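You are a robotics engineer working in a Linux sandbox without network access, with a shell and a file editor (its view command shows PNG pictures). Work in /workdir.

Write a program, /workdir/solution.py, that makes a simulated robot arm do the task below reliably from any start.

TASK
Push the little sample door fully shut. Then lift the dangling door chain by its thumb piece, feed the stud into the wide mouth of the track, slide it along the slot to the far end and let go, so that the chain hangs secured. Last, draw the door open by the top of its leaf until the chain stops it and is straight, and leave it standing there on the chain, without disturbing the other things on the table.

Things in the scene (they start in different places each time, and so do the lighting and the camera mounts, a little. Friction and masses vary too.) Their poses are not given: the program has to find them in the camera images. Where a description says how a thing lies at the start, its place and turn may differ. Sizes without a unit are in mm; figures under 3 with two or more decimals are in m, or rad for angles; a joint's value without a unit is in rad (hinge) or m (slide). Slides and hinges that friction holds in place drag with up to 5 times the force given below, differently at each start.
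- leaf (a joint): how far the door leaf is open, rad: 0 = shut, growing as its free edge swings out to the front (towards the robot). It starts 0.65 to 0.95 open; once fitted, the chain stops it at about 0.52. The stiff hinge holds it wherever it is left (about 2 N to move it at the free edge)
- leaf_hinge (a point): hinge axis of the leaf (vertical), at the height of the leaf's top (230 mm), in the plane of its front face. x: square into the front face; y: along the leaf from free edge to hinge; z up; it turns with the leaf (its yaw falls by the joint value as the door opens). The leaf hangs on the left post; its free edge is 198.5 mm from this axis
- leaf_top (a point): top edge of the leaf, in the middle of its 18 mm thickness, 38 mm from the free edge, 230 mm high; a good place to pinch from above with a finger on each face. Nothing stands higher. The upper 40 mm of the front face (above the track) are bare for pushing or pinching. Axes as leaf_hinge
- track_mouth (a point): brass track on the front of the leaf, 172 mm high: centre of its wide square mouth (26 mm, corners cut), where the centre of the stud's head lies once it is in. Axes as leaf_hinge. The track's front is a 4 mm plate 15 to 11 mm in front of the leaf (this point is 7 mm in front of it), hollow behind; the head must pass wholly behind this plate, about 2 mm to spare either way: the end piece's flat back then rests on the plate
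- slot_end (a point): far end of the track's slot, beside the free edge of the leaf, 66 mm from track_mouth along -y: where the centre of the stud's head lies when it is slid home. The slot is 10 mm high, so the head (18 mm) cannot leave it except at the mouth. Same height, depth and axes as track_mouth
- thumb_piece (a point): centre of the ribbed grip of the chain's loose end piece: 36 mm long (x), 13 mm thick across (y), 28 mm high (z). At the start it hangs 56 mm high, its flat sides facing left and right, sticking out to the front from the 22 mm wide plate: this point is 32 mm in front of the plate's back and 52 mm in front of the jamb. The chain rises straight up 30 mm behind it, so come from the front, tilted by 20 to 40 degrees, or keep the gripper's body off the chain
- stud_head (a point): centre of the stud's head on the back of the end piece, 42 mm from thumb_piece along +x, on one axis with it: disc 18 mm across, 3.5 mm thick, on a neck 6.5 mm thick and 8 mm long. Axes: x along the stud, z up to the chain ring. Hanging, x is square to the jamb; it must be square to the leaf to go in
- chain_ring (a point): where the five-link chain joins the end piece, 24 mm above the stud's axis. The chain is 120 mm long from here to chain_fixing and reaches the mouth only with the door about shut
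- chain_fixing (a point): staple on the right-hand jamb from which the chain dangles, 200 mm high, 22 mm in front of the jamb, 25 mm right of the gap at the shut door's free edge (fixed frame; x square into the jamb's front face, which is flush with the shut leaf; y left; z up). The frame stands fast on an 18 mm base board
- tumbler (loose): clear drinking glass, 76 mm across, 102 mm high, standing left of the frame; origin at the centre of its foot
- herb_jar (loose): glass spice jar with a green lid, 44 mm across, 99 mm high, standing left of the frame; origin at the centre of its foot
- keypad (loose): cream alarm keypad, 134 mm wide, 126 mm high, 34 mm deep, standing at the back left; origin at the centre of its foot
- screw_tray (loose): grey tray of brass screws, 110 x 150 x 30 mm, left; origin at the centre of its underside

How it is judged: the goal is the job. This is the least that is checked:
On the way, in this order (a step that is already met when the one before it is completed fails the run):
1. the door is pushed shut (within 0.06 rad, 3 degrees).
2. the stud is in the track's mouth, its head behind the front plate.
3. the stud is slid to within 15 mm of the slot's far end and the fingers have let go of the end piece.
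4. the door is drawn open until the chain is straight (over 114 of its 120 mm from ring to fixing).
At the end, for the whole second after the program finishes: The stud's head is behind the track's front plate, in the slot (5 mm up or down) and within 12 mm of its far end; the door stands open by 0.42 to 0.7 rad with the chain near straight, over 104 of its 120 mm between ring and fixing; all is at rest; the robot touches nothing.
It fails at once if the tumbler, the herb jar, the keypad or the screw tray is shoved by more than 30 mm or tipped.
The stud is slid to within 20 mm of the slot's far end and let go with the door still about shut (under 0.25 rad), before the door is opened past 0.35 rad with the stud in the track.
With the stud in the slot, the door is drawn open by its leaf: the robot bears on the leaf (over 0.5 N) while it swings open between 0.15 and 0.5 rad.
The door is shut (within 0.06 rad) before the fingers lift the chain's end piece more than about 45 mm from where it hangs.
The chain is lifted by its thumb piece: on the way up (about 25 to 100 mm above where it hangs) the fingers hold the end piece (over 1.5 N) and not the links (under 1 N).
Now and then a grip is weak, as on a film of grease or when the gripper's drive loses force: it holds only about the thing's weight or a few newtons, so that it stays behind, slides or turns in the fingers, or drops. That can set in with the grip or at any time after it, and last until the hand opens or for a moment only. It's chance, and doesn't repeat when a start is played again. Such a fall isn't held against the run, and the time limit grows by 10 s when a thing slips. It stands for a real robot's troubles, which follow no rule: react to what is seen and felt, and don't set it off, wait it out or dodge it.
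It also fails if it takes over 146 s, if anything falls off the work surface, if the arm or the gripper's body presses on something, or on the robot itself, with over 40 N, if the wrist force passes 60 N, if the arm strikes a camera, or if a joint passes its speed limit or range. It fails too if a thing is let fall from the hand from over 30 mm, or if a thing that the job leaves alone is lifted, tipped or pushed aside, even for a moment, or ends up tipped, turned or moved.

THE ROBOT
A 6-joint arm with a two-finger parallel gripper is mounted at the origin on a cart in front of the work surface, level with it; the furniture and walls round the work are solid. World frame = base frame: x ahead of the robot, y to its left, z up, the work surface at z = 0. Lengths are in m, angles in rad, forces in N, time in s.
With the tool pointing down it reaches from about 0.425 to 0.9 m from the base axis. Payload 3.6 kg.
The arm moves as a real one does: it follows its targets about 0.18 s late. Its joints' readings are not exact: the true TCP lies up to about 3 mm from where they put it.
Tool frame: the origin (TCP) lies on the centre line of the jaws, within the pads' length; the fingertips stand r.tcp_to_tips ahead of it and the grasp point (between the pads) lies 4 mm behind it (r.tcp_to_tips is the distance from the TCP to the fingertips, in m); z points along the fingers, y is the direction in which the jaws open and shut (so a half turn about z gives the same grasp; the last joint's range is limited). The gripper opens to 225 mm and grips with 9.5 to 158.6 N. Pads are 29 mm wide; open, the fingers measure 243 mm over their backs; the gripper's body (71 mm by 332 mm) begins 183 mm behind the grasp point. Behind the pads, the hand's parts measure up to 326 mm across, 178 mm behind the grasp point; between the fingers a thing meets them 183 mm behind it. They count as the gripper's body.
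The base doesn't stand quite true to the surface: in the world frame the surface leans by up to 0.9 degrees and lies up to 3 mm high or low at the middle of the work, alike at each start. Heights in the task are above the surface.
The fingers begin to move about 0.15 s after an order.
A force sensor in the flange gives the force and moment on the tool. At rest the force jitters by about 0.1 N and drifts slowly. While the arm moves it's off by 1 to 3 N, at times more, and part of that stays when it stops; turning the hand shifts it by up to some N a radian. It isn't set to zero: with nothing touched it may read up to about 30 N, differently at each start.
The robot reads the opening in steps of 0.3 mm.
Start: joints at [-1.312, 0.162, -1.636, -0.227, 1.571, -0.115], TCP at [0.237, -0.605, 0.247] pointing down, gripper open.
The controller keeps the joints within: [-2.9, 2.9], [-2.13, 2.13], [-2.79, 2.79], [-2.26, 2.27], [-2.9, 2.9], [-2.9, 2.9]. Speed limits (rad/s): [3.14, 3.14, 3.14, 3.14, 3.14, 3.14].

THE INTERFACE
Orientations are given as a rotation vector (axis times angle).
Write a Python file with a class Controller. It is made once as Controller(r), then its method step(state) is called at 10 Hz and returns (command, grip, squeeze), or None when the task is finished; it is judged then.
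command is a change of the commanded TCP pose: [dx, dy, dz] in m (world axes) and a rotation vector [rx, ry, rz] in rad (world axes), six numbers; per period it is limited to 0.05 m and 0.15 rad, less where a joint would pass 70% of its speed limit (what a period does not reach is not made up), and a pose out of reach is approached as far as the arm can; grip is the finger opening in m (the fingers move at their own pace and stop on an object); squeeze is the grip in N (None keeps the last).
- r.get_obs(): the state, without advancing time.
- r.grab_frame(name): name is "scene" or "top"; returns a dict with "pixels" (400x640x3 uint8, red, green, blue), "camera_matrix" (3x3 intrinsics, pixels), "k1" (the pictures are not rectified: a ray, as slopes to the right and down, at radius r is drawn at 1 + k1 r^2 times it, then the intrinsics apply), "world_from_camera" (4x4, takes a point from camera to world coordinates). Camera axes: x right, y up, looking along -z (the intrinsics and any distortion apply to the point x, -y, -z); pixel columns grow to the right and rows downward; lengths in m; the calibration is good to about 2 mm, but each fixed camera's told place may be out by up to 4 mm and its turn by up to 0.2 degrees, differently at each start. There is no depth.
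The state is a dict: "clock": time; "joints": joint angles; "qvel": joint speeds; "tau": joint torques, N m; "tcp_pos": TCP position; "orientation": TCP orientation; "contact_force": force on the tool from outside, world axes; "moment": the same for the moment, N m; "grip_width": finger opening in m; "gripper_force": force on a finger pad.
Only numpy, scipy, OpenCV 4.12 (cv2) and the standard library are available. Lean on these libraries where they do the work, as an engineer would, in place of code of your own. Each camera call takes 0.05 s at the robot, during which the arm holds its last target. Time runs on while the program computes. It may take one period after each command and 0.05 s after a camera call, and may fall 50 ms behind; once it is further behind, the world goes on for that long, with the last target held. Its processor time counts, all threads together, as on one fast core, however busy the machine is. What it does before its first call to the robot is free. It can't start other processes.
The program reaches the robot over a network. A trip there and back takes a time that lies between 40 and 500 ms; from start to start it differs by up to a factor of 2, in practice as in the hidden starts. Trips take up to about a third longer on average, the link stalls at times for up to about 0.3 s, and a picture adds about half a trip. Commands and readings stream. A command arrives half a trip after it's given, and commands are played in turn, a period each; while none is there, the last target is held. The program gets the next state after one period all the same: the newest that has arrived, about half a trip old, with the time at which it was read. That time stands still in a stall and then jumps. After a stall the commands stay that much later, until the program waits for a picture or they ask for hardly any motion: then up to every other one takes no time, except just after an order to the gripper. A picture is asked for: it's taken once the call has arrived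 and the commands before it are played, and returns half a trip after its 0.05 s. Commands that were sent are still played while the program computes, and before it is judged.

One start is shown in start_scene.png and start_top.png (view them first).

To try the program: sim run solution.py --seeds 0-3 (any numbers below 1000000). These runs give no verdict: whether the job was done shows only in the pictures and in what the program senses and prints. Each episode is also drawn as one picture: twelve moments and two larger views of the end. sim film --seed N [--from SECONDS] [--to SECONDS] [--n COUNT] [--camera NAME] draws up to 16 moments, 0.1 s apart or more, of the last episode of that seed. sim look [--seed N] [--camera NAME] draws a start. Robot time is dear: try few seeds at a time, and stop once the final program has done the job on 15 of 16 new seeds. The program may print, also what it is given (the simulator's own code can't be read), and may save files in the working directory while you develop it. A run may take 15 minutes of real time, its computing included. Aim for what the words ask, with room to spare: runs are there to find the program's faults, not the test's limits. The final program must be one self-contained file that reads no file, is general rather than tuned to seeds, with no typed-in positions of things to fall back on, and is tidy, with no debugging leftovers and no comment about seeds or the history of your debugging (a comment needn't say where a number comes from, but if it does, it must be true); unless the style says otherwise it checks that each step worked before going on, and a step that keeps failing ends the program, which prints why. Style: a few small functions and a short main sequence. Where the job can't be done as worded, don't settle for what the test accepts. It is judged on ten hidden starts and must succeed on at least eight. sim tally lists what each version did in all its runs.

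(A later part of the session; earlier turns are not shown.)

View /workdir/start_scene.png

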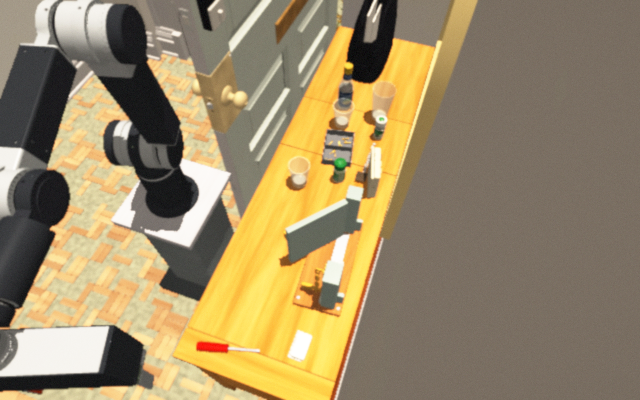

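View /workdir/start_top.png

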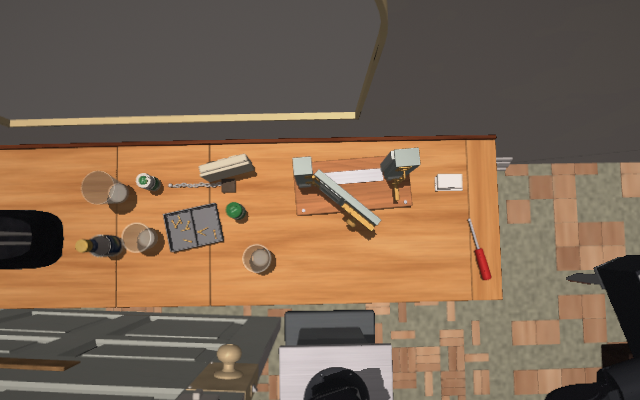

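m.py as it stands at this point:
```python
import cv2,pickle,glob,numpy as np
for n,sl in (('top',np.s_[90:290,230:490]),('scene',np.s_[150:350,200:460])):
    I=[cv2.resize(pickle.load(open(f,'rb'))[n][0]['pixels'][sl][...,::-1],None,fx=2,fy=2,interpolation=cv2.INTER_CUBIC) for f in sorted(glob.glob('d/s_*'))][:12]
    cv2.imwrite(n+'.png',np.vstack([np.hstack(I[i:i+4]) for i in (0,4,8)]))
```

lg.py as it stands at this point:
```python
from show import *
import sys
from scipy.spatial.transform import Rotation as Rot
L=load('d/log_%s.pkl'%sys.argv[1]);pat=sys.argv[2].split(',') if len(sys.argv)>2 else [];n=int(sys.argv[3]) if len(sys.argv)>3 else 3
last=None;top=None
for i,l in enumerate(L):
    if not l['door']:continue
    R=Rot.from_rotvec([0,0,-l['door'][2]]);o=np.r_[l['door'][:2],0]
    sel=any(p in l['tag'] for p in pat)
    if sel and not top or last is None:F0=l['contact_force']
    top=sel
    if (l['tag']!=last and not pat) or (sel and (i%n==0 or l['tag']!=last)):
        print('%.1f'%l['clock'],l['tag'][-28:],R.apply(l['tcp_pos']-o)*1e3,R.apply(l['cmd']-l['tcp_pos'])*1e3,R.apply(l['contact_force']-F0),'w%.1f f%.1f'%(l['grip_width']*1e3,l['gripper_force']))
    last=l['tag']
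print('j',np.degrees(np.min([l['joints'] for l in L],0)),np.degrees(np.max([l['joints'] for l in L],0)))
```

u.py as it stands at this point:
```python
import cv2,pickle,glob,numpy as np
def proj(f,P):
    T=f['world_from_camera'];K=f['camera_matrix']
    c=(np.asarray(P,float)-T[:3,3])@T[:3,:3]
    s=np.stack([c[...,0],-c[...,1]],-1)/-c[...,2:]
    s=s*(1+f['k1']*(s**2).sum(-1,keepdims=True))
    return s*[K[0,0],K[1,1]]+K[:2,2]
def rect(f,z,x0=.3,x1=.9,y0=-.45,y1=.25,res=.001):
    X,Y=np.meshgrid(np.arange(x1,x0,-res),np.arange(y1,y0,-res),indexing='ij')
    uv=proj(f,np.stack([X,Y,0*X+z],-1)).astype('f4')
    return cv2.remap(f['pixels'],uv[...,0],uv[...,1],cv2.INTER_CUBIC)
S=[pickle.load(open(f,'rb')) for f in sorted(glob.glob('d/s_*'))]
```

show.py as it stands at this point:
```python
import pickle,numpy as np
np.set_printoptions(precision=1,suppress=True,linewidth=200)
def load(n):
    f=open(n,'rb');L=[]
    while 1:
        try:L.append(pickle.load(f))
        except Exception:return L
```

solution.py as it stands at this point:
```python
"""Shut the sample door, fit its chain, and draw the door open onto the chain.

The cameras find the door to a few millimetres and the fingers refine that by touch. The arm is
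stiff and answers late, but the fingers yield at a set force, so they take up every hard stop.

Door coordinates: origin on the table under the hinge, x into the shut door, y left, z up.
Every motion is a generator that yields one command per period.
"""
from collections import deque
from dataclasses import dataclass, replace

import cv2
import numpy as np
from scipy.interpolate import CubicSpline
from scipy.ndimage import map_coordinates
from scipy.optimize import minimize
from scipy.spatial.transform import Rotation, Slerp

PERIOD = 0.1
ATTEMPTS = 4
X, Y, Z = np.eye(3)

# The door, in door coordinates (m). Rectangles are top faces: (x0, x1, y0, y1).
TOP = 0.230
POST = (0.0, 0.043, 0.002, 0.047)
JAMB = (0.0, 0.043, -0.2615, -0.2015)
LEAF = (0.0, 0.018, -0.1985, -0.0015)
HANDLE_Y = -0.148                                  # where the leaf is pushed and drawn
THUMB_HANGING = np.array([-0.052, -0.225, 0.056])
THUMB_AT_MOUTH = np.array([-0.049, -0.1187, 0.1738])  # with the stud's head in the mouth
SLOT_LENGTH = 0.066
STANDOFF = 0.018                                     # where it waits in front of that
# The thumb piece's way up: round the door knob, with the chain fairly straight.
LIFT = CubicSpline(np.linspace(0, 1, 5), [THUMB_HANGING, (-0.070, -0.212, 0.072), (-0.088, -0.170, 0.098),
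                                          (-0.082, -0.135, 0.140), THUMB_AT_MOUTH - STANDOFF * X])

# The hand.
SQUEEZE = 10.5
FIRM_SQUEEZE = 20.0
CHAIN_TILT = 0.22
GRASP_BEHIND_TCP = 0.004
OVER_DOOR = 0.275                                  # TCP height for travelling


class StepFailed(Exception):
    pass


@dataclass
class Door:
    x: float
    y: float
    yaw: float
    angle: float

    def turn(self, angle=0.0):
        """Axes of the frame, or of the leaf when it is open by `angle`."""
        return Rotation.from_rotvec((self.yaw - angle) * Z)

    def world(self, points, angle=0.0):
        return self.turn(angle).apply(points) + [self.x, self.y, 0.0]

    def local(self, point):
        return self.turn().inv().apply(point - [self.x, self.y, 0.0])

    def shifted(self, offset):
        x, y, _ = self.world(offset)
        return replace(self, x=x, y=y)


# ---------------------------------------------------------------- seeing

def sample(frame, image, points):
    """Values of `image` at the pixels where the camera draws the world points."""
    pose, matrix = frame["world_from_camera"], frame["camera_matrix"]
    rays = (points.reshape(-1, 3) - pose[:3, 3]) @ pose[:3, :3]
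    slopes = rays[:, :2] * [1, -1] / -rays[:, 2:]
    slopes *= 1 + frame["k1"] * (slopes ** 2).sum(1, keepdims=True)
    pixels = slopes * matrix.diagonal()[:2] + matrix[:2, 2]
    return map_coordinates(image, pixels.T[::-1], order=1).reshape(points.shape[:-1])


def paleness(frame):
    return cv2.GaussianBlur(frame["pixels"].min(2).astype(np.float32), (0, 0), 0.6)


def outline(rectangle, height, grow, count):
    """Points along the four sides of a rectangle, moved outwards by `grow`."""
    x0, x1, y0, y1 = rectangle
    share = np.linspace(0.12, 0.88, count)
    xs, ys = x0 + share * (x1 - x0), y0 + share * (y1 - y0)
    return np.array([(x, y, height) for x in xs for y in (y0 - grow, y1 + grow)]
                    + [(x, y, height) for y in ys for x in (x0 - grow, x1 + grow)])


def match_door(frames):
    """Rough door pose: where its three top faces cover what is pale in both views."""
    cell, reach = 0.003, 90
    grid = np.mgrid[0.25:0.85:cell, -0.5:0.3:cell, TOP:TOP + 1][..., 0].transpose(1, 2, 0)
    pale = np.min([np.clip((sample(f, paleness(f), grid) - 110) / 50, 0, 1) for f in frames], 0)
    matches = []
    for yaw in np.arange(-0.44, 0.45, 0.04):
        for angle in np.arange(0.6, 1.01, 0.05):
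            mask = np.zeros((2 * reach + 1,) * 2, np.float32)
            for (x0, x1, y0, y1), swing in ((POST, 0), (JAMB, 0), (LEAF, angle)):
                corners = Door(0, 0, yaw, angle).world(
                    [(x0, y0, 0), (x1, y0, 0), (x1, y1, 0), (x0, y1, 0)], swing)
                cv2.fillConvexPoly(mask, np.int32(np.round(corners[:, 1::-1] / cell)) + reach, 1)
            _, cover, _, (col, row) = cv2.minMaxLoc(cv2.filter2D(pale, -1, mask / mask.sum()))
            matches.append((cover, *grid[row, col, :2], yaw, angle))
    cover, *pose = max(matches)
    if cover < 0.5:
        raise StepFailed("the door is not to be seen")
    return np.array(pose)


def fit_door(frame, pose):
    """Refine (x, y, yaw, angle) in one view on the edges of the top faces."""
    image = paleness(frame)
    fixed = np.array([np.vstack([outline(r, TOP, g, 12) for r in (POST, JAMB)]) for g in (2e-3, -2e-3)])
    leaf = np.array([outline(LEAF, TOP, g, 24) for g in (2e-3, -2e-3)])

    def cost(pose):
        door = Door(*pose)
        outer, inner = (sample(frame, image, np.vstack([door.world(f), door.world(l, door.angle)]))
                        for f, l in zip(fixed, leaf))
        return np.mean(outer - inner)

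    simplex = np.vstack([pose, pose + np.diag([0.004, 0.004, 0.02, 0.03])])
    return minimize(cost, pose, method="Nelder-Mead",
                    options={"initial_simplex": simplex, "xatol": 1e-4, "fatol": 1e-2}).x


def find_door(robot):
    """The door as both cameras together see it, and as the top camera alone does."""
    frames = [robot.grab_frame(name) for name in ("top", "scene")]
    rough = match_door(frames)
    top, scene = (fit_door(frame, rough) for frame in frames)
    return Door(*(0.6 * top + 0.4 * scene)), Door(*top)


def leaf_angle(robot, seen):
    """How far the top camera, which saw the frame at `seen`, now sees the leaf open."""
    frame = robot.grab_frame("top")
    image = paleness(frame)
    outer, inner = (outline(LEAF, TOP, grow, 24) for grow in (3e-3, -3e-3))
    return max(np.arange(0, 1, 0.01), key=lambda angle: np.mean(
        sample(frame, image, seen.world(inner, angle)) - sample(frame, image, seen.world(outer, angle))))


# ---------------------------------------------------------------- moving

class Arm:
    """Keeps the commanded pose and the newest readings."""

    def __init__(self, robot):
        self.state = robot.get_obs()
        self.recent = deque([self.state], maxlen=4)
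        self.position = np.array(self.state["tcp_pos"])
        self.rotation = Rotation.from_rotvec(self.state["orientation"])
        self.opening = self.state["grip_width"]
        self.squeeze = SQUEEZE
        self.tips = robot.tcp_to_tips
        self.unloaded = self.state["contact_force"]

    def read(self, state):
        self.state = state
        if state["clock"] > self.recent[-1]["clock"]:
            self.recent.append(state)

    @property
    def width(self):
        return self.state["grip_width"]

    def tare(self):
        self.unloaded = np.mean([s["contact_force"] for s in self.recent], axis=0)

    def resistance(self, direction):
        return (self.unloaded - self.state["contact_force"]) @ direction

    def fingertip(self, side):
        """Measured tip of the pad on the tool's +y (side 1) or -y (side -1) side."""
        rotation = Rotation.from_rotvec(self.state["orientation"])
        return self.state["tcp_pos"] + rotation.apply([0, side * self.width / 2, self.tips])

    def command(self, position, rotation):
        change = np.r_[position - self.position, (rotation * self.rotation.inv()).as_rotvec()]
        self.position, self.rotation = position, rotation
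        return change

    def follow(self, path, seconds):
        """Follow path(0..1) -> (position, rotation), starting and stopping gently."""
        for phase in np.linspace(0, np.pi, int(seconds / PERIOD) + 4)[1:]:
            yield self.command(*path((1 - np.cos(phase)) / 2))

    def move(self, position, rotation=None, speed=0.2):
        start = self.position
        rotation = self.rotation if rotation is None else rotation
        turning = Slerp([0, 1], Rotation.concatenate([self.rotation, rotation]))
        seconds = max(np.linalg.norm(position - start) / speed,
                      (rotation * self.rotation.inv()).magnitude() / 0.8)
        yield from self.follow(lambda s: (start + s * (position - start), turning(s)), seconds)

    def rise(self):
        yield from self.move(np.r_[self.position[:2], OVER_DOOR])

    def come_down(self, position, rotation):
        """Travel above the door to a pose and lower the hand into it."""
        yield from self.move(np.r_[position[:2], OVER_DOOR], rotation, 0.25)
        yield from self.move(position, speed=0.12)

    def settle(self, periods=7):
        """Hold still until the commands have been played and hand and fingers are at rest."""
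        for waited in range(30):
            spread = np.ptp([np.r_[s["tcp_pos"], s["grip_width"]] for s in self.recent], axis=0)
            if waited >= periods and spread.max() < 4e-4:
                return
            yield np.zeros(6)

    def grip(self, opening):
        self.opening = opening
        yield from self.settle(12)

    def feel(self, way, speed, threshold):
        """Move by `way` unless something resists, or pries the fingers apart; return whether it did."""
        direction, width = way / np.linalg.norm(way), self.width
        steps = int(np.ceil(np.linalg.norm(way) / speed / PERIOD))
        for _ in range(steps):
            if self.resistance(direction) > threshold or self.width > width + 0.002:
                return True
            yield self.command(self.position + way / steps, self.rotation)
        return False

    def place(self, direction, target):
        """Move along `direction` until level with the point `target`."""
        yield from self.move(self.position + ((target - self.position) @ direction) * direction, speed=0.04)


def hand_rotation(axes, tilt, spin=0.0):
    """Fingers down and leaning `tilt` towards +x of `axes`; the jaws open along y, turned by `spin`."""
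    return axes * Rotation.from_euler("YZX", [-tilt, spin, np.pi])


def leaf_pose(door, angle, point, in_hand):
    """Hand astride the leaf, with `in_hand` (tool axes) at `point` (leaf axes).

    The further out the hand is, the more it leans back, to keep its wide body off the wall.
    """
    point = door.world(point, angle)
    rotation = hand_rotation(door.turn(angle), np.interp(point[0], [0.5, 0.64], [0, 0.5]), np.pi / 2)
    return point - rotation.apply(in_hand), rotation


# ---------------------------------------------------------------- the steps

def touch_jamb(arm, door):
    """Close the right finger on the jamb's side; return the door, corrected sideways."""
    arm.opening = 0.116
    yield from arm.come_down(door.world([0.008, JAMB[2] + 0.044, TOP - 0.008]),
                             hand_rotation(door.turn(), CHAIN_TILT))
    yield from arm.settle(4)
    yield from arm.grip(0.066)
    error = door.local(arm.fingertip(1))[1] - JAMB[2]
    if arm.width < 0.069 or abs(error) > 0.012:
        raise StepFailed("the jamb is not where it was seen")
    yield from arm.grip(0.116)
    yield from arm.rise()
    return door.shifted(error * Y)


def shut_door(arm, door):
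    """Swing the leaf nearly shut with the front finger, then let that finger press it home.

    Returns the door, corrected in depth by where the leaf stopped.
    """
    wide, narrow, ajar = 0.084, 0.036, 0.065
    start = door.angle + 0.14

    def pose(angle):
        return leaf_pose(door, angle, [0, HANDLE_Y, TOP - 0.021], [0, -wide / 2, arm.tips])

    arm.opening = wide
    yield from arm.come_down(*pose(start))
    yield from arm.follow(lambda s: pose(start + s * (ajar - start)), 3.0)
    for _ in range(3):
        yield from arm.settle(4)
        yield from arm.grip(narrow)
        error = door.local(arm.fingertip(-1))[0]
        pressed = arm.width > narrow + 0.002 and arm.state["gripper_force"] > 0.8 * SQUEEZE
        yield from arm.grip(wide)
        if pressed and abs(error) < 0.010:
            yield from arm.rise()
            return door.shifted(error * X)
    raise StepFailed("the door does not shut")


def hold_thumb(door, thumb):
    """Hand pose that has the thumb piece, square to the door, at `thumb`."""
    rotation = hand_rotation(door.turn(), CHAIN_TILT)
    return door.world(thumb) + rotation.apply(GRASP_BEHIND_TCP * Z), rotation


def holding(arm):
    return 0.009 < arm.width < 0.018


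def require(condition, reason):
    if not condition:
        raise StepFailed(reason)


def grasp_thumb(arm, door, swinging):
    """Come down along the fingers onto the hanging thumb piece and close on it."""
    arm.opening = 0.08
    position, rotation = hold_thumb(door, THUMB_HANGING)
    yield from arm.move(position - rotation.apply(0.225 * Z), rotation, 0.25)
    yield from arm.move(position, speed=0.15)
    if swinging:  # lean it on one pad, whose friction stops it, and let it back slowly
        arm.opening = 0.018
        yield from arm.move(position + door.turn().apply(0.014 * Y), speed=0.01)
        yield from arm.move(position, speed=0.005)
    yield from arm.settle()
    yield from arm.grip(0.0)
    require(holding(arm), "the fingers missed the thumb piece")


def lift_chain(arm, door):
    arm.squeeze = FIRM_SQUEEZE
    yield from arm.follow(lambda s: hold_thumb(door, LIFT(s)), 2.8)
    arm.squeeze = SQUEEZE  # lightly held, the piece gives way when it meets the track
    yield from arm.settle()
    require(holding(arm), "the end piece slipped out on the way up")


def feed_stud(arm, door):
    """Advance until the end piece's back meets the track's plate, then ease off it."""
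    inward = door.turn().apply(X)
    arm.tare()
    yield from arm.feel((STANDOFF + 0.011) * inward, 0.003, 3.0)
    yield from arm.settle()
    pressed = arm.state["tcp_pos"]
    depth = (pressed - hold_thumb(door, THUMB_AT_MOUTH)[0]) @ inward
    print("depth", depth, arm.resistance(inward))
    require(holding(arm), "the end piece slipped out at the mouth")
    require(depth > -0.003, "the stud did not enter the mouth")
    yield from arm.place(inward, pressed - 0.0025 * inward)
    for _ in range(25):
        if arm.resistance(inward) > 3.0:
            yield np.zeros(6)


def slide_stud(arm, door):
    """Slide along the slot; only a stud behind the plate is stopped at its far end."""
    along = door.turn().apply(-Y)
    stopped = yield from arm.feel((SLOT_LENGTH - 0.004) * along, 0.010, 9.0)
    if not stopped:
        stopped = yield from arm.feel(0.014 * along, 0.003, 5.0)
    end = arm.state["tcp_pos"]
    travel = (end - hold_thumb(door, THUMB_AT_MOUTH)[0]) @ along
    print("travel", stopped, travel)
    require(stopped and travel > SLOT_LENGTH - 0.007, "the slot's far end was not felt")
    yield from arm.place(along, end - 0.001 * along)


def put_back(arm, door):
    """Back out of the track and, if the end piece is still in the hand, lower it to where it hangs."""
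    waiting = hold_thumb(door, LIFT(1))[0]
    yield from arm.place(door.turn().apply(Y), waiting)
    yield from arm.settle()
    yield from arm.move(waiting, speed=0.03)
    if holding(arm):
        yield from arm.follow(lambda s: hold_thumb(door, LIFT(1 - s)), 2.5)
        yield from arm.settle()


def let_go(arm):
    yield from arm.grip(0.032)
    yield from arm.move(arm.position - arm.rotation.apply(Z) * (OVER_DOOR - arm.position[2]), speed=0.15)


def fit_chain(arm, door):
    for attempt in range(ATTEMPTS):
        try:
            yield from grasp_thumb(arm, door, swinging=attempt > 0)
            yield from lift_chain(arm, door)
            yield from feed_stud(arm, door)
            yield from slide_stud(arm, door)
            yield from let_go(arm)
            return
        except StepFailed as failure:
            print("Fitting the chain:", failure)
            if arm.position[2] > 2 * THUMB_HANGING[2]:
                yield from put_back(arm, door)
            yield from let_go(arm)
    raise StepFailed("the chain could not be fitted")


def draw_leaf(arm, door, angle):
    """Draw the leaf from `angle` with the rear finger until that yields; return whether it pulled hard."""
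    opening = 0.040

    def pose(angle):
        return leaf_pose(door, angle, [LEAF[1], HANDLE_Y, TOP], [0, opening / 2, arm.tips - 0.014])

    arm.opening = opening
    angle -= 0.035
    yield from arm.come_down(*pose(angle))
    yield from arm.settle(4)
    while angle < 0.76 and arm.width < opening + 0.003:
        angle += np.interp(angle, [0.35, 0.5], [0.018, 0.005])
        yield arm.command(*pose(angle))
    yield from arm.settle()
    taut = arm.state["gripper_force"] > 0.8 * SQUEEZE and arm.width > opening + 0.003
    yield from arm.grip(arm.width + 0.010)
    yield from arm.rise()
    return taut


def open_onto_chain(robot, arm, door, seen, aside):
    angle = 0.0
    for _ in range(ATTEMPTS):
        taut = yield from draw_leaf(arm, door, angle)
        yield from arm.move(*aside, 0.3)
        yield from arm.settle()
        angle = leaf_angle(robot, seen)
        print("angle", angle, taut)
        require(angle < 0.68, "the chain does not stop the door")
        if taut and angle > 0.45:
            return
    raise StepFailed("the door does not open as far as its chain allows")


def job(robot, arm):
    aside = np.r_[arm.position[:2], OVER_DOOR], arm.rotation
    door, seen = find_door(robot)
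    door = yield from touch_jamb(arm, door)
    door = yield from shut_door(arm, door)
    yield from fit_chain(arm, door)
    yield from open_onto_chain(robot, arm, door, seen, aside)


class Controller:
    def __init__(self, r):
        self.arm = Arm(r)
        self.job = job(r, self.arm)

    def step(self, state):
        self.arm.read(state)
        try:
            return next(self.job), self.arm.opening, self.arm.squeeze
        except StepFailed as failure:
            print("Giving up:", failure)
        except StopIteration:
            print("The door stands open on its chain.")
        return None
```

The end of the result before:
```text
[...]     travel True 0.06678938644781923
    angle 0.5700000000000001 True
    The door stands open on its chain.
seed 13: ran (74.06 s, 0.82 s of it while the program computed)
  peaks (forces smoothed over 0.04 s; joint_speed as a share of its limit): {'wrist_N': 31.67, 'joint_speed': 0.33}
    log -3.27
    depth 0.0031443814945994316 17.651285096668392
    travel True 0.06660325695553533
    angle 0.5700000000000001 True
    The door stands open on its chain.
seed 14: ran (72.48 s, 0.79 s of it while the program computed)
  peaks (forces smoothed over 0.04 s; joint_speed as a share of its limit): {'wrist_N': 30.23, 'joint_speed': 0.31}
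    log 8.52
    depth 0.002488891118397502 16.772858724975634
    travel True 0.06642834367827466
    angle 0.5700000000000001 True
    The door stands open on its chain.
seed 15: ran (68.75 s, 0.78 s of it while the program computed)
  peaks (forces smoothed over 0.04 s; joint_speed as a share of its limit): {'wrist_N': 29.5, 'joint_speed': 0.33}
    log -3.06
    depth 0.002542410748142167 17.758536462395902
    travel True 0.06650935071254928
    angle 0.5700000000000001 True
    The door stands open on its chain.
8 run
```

```bash
cd /workdir; python3 - <<'E'
s=open('solution.py').read()
s=s.replace('''    for _ in range(25):
        if arm.resistance(inward) > 3.0:
            yield np.zeros(6)
''','').replace("0.010, 9.0)","0.010, 12.0)")
open('solution.py','w').write(s)
E
cat > tail2.py <<'E'

_feed,_slide=feed_stud,slide_stud;_n=[0]
def slack(arm):
    arm.opening=.0145
    for i in range(4):yield np.zeros(6)
    yield from arm.grip(0)
def feed_stud(arm,door):
    _n[0]+=1
    if _n[0]==1 and MODE=='A': yield from arm.move(arm.position-.008*Z)
    yield from _feed(arm,door)
    if _n[0]==1 and MODE=='B': yield from slack(arm);print('w',arm.width)
def slide_stud(arm,door):
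    if _n[0]==1 and MODE=='C':
        yield from arm.move(arm.position+door.turn().apply(-.03*Y),speed=.01);yield from slack(arm);print('w',arm.width)
    yield from _slide(arm,door)
    if _n[0]==1 and MODE=='D': require(False,'forced')
E
i=16; for m in A B C D; do (cat solution.py tail.py tail2.py; echo "MODE='$m'") > dev$m.py; sim run dev$m.py --seeds $i | grep -v printed; i=$((i+1)); done
```

```text
seed 16: ran (93.94 s, 0.81 s of it while the program computed)
  peaks (forces smoothed over 0.04 s; joint_speed as a share of its limit): {'wrist_N': 30.79, 'joint_speed': 0.32}
    log 7.55
    depth -0.009344309298016263 12.11624165271917
    Fitting the chain: the stud did not enter the mouth
    depth 0.0028685569430375204 14.28395389887096
    travel True 0.06659817787674266
    angle 0.5700000000000001 True
    The door stands open on its chain.
seed 16 drawn, picture: /workdir/pics/film_39_16.png
1 run
seed 17: ran (101.45 s, 0.83 s of it while the program computed)
  peaks (forces smoothed over 0.04 s; joint_speed as a share of its limit): {'wrist_N': 26.44, 'joint_speed': 0.33}
    log 17.33
    depth 0.0028981087147402326 17.450956713591737
    w 0.011911
    travel True 0.01513141789540413
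    Fitting the chain: the slot's far end was not felt
    depth 0.0031408105900925707 15.14307186688305
    travel True 0.06648696907961958
    angle 0.5700000000000001 True
    The door stands open on its chain.
seed 17 drawn, picture: /workdir/pics/film_40_17.png
1 run
seed 18: ran (71.29 s, 0.82 s of it while the program computed)
  peaks (forces smoothed over 0.04 s; joint_speed as a share of its limit): {'wrist_N': 32.07, 'joint_speed': 0.33}
    log -7.36
    depth 0.0031842822455892027 18.35402937317812
    w 0.013296
    travel True 0.0699386324677338
    angle 0.5700000000000001 True
    The door stands open on its chain.
seed 18 drawn, picture: /workdir/pics/film_41_18.png
1 run
seed 19: ran (113.09 s, 0.81 s of it while the program computed)
  peaks (forces smoothed over 0.04 s; joint_speed as a share of its limit): {'wrist_N': 29.45, 'joint_speed': 0.3}
    log -5.57
    depth 0.002671107145922112 17.81835846116282
    travel True 0.066628030815639
    Fitting the chain: forced
    depth 0.0026261485049262133 16.92185252935706
    travel True 0.06661923355034838
    angle 0.5700000000000001 True
    The door stands open on its chain.
seed 19 drawn, picture: /workdir/pics/film_42_19.png
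1 run
```

```bash
cd /workdir; python3 lg.py 17.33 feed_stud,slide,put_back 4 | awk '$1>37 && $1<52' | cut -c1-130; sim film --seed 17 --from 37 --to 56 --n 12 --camera top
```

```text
37.4 /feed_stud/slack/grip/settle [ -46.6 -119.3  171. ] [-1.1  0.6 -1.1] [-0.6  0.7  1.7] w11.9 f17.6
37.8 /feed_stud/slack/grip/settle [ -47.4 -119.2  170.8] [-0.4  0.5 -0.9] [ 0.8 -0.1  2.7] w11.9 f10.5
38.0 n/slide_stud/slide_stud/feel [ -47.4 -119.2  170.8] [-0.3 -0.5 -0.9] [ 0.6 -0.2  3.2] w11.9 f10.5
38.2 n/slide_stud/slide_stud/feel [ -47.5 -119.2  170.7] [-0.3 -2.5 -0.8] [0.8 0.  3.6] w11.9 f10.5
38.6 n/slide_stud/slide_stud/feel [ -47.6 -119.6  170.8] [-0.1 -6.1 -0.9] [0.6 1.  3.3] w11.9 f10.5
39.0 n/slide_stud/slide_stud/feel [ -48.8 -122.4  170.7] [ 1.1 -7.3 -0.8] [0.2 2.1 4.3] w11.9 f10.5
39.4 n/slide_stud/slide_stud/feel [ -47.3 -126.4  170.7] [-0.4 -7.3 -0.8] [4.5 1.2 0.4] w11.9 f10.5
39.8 n/slide_stud/slide_stud/feel [ -47.5 -130.1  170. ] [-0.2 -7.6 -0.1] [-1.1 10.7  6.8] w12.5 f10.6
40.2 n/put_back/place/move/follow [ -48.  -133.8  169.6] [ 0.2 -6.   0.2] [-2.4 11.5  5.4] w15.0 f10.9
40.6 n/put_back/place/move/follow [ -48.1 -137.7  169.4] [ 0.4 12.2  0.5] [-2.6 11.6  5. ] w17.5 f11.3
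41.0 fit_chain/put_back/settle [ -47.6 -139.   170.1] [-0.1 20.3 -0.2] [-0.  -0.8  3.3] w11.9 f10.5
41.4 fit_chain/put_back/settle [ -48.1 -122.   169.3] [0.4 3.3 0.6] [-0.2  0.3  0.2] w11.9 f10.5
41.8 fit_chain/put_back/settle [ -47.7 -119.   170.3] [-0.   0.3 -0.4] [ 0.1 -0.2  0.5] w11.9 f10.5
41.9 t_chain/put_back/move/follow [ -47.7 -119.   170.4] [-0.6  0.3 -0.5] [-0.  -0.2  0.2] w11.9 f10.5
42.2 t_chain/put_back/move/follow [ -47.7 -119.   170.4] [-7.6  0.3 -0.5] [0.2 0.1 0.2] w11.9 f10.5
42.6 t_chain/put_back/move/follow [ -48.6 -118.3  170.5] [-17.   -0.4  -0.6] [0.7 0.2 0.3] w11.9 f10.5
42.8 fit_chain/put_back/follow [ -51.9 -117.6  170.7] [-14.4  -1.2  -1.1] [0.3 0.2 0.1] w11.9 f10.5
43.0 fit_chain/put_back/follow [ -58.5 -119.5  171.3] [-9.   0.  -3.8] [ 0.7 -0.   0.6] w11.9 f10.5
43.3 fit_chain/put_back/follow [ -65.4 -119.6  170.8] [ -9.2  -6.  -17.9] [ 0.7 -0.1  0.2] w11.9 f10.5
43.8 fit_chain/put_back/follow [ -69.5 -120.7  166.7] [-15.9 -24.4 -45.5] [0.4 1.2 2.3] w11.9 f10.5
44.2 fit_chain/put_back/follow [ -77.3 -129.9  146.7] [ -7.5 -49.8 -60. ] [ 1.3 -0.   0.8] w11.9 f10.5
44.6 fit_chain/put_back/follow [ -86.9 -156.   109.1] [ 19.3 -58.2 -42.2] [-0.5  1.9  0.1] w11.9 f10.5
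45.0 fit_chain/put_back/follow [ -85.6 -184.6   77.1] [ 30.9 -42.  -20.4] [0.7 0.8 1.8] w11.9 f10.5
45.4 fit_chain/put_back/follow [ -63.2 -219.5   63.2] [ 11.9  -5.7 -11. ] [ 0.1 -1.1  0.3] w11.9 f10.5
45.6 fit_chain/put_back/settle [ -56.7 -226.    58.6] [ 5.6  1.  -6.5] [0.4 0.6 0.4] w11.9 f10.5
45.8 fit_chain/put_back/settle [ -53.9 -228.7   56.1] [ 2.7  3.7 -4. ] [0.7 0.  6.3] w11.9 f10.5
46.2 fit_chain/put_back/settle [ -50.5 -227.9   54.5] [-0.6  2.9 -2.5] [0.3 0.7 9.4] w11.9 f10.5
picture: /workdir/pics/part_2_17.png
```

```bash
cd /workdir; python3 - <<'E'
from u import *
import solution as s
from scipy.optimize import least_squares
F=pickle.load(open('d/s_6.230.pkl','rb'))
a=np.hstack([cv2.resize(F['top'][0]['pixels'][280:400,160:330],None,fx=5,fy=5),cv2.resize(F['scene'][0]['pixels'][40:160,150:320],None,fx=5,fy=5)])
cv2.imwrite('a.png',a[...,::-1])
class R:
    def __init__(o,F,g):o.F=F;o.g=g
    def grab_frame(o,n):
        f=dict(o.F[n][0]);f['pixels']=np.clip(f['pixels']*o.g,0,255).astype('u1');return f
for F in S[:12]:
    d0=s.find_door(R(F,1.))[0];o=[]
    for g in (.7,.85,1.25):
        try:d=s.find_door(R(F,g))[0];o.append('%.1f'%(1e3*np.hypot(d.x-d0.x,d.y-d0.y)))
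        except s.StepFailed:o.append('fail')
    print(o)
from show import load
from scipy.spatial.transform import Rotation as Rot
C=np.array([[x,y,z] for x in(-.036,.036) for y in(-.166,.166) for z in(-.187,-.28)])
for n in glob.glob('d/log_*'):
    L=load(n);P=np.array([l['tcp_pos']+Rot.from_rotvec(l['orientation']).apply(C) for l in L]).reshape(-1,3);J=np.degrees([l['joints'] for l in L])
    print(n,np.round(L[-1]['door'] or L[300]['door'],2),'xmax %.3f'%P[:,0].max(),'ymax',P[P[:,1].argmax()].round(2),'j3 %.0f j6 %.0f'%(J[:,2].min(),J[:,5].min()))
E
```

View /workdir/a.png

```text
['0.0', '0.0', '0.2']
['fail', '0.0', '0.2']
['fail', '0.0', '0.0']
['0.0', '0.0', '0.2']
['fail', '0.0', '0.1']
['fail', '0.0', '0.1']
['fail', '0.0', '0.1']
['fail', '0.0', '0.1']
['0.0', '0.0', '0.1']
['fail', '0.0', '0.1']
['fail', '0.0', '0.1']
['fail', '0.0', '0.0']
d/log_-15.48.pkl [ 0.6 -0.  -0.1] xmax 0.730 ymax [0.5 0.  0.5] j3 -142 j6 -116
d/log_-3.06.pkl [ 0.6 -0.1  0. ] xmax 0.728 ymax [0.4 0.  0.5] j3 -140 j6 -125
d/log_-10.32.pkl [ 0.6 -0.1 -0.1] xmax 0.717 ymax [ 0.4 -0.1  0.5] j3 -144 j6 -123
d/log_-0.51.pkl [ 0.6 -0.  -0.1] xmax 0.723 ymax [0.4 0.  0.4] j3 -148 j6 -116
d/log_-6.89.pkl [0.5 0.  0.2] xmax 0.718 ymax [0.5 0.1 0.4] j3 -149 j6 -127
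d/log_3.69.pkl [ 0.6 -0.  -0. ] xmax 0.733 ymax [0.4 0.  0.5] j3 -139 j6 -118
d/log_-3.27.pkl [ 0.6  0.1 -0. ] xmax 0.733 ymax [0.5 0.2 0.4] j3 -144 j6 -105
d/log_8.52.pkl [0.5 0.  0.2] xmax 0.724 ymax [0.5 0.1 0.4] j3 -147 j6 -129
d/log_7.55.pkl [ 0.6 -0.   0. ] xmax 0.725 ymax [0.5 0.1 0.3] j3 -147 j6 -119
d/log_1.99.pkl [ 0.5 -0.1  0.2] xmax 0.727 ymax [ 0.5 -0.   0.4] j3 -139 j6 -139
d/log_-0.25.pkl [0.5 0.1 0.2] xmax 0.725 ymax [0.5 0.1 0.4] j3 -151 j6 -118
d/log_4.41.pkl [ 0.6 -0.  -0. ] xmax 0.728 ymax [0.4 0.  0.4] j3 -143 j6 -120
d/log_-6.94.pkl [ 0.6 -0.  -0.1] xmax 0.728 ymax [0.4 0.  0.5] j3 -145 j6 -117
d/log_6.23.pkl [ 0.6 -0.1  0.1] xmax 0.728 ymax [ 0.5 -0.   0.4] j3 -137 j6 -132
d/log_6.85.pkl [ 0.6  0.1 -0.1] xmax 0.730 ymax [0.5 0.1 0.4] j3 -148 j6 -104
d/log_5.34.pkl [ 0.6  0.1 -0.1] xmax 0.732 ymax [0.5 0.1 0.5] j3 -143 j6 -107
d/log_-7.36.pkl [ 0.6  0.1 -0.1] xmax 0.732 ymax [0.5 0.2 0.4] j3 -146 j6 -100
d/log_3.06.pkl [ 0.6  0.1 -0. ] xmax 0.723 ymax [0.4 0.2 0.5] j3 -153 j6 -105
d/log_-5.57.pkl [ 0.5 -0.1  0.1] xmax 0.712 ymax [ 0.4 -0.   0.4] j3 -148 j6 -129
d/log_17.33.pkl [ 0.6 -0.1  0. ] xmax 0.729 ymax [ 0.5 -0.1  0.4] j3 -135 j6 -130
```

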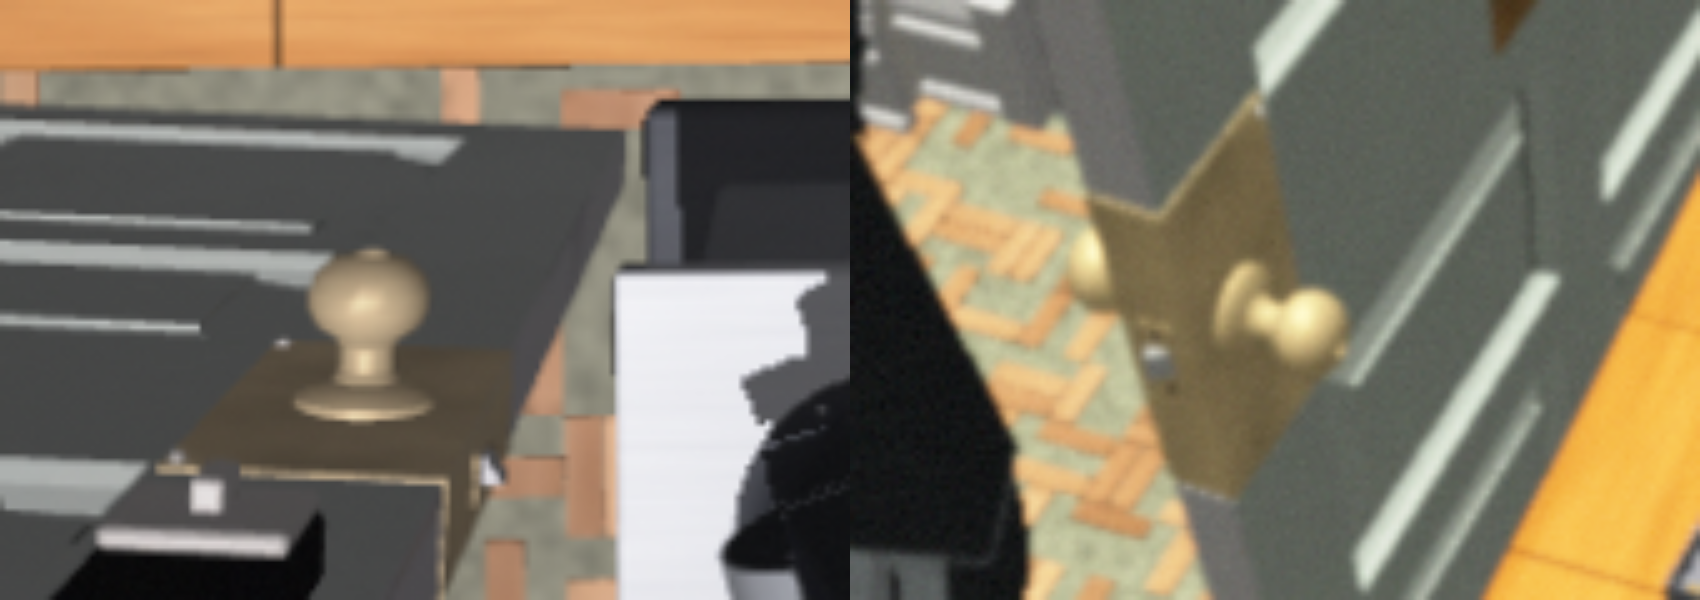

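```bash
cd /workdir; python3 - <<'E'
from u import *
import solution as s
from show import load
from scipy.spatial.transform import Rotation as Rot
# rectify both views onto vertical planes; the mirror's front corner coincides at its true x
R=[]
for x in (.725,.74,.755):
    r=[]
    for c in('top','scene'):
        Z,Y=np.meshgrid(np.arange(.5,.1,-.001),np.arange(.15,-.2,-.001),indexing='ij');A=0
        for F in S[:12]:
            f=F[c][0];uv=proj(f,np.dstack([0*Z+x,Y,Z])).astype('f4');A=A+cv2.remap(f['pixels'],uv[...,0],uv[...,1],1)/12
        r.append(A.astype('u1'))
    R.append(np.vstack(r))
cv2.imwrite('a.png',np.hstack(R)[...,::-1])
C=np.array([[x,y,-.187] for x in(-.036,.036) for y in(-.166,.166)])
for n in ('-3.27','-7.36','3.69','5.34','1.99'):
    L=load('d/log_%s.pkl'%n);B={}
    for l in L:
        P=l['tcp_pos']+Rot.from_rotvec(l['orientation']).apply(C);p=P[P[:,0].argmax()];k=l['tag'].split('/')[0]
        if k not in B or p[0]>B[k][0]:B[k]=p
    print(n,{k:list(map(float,v.round(3))) for k,v in B.items()})
grid=np.mgrid[0.25:0.85:.003,-0.5:0.3:.003,.23:1.23][...,0].transpose(1,2,0)
for F,o in zip(S,np.load('fits.npy')):
    q=[]
    for c,p in zip(('top','scene'),o):
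        f=F[c][0];v=s.sample(f,s.paleness(f),grid);q+=[np.percentile(v,[50,80,90]).round(),s.sample(f,s.paleness(f),s.Door(*p).world(s.outline(s.JAMB,.23,-.008,5))).mean().round()]
    print(*q)
E
```

View /workdir/a.png

```text
-3.27 {'touch_jamb': [0.631, 0.051, 0.461], 'shut_door': [0.733, -0.033, 0.469], 'fit_chain': [0.731, -0.022, 0.472], 'open_onto_chain': [0.69, -0.084, 0.476], '': [0.405, -0.578, 0.463]}
-7.36 {'touch_jamb': [0.626, 0.056, 0.46], 'shut_door': [0.731, -0.025, 0.466], 'fit_chain': [0.732, -0.025, 0.5], 'open_onto_chain': [0.683, -0.011, 0.48], '': [0.405, -0.578, 0.463]}
3.69 {'touch_jamb': [0.626, -0.079, 0.457], 'shut_door': [0.733, -0.16, 0.469], 'fit_chain': [0.73, -0.152, 0.469], 'open_onto_chain': [0.683, -0.163, 0.528], '': [0.405, -0.578, 0.462]}
5.34 {'touch_jamb': [0.634, 0.012, 0.456], 'shut_door': [0.732, -0.069, 0.467], 'fit_chain': [0.731, -0.063, 0.502], 'open_onto_chain': [0.69, -0.052, 0.481], '': [0.405, -0.578, 0.463]}
1.99 {'touch_jamb': [0.62, -0.426, 0.463], 'shut_door': [0.727, -0.206, 0.442], 'grasp_thumb': [0.724, -0.208, 0.439], 'lift_chain': [0.563, -0.45, 0.243], 'feed_stud': [0.543, -0.345, 0.36], 'slide_stud': [0.557, -0.411, 0.36], 'let_go': [0.558, -0.411, 0.36], 'draw_door': [0.677, -0.205, 0.464], 'settle': [0.633, -0.223, 0.462], '': [0.633, -0.223, 0.463]}
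[104. 121. 136.] 229.0 [ 81. 106. 140.] 241.0
[ 99. 116. 141.] 191.0 [ 86. 108. 139.] 250.0
[ 93. 109. 138.] 178.0 [ 77. 104. 143.] 204.0
[106. 123. 131.] 221.0 [ 86. 107. 136.] 246.0
[101. 118. 129.] 223.0 [ 87. 110. 146.] 239.0
[ 93. 105. 110.] 197.0 [ 93. 113. 147.] 246.0
[ 90. 104. 127.] 189.0 [ 89. 117. 149.] 226.0
[ 95. 109. 128.] 180.0 [ 99. 119. 142.] 240.0
[106. 123. 132.] 231.0 [ 83. 108. 138.] 244.0
[ 90. 105. 117.] 188.0 [ 83. 103. 134.] 244.0
[101. 117. 133.] 205.0 [ 92. 120. 143.] 223.0
[ 97. 111. 128.] 192.0 [ 87. 105. 136.] 243.0
```

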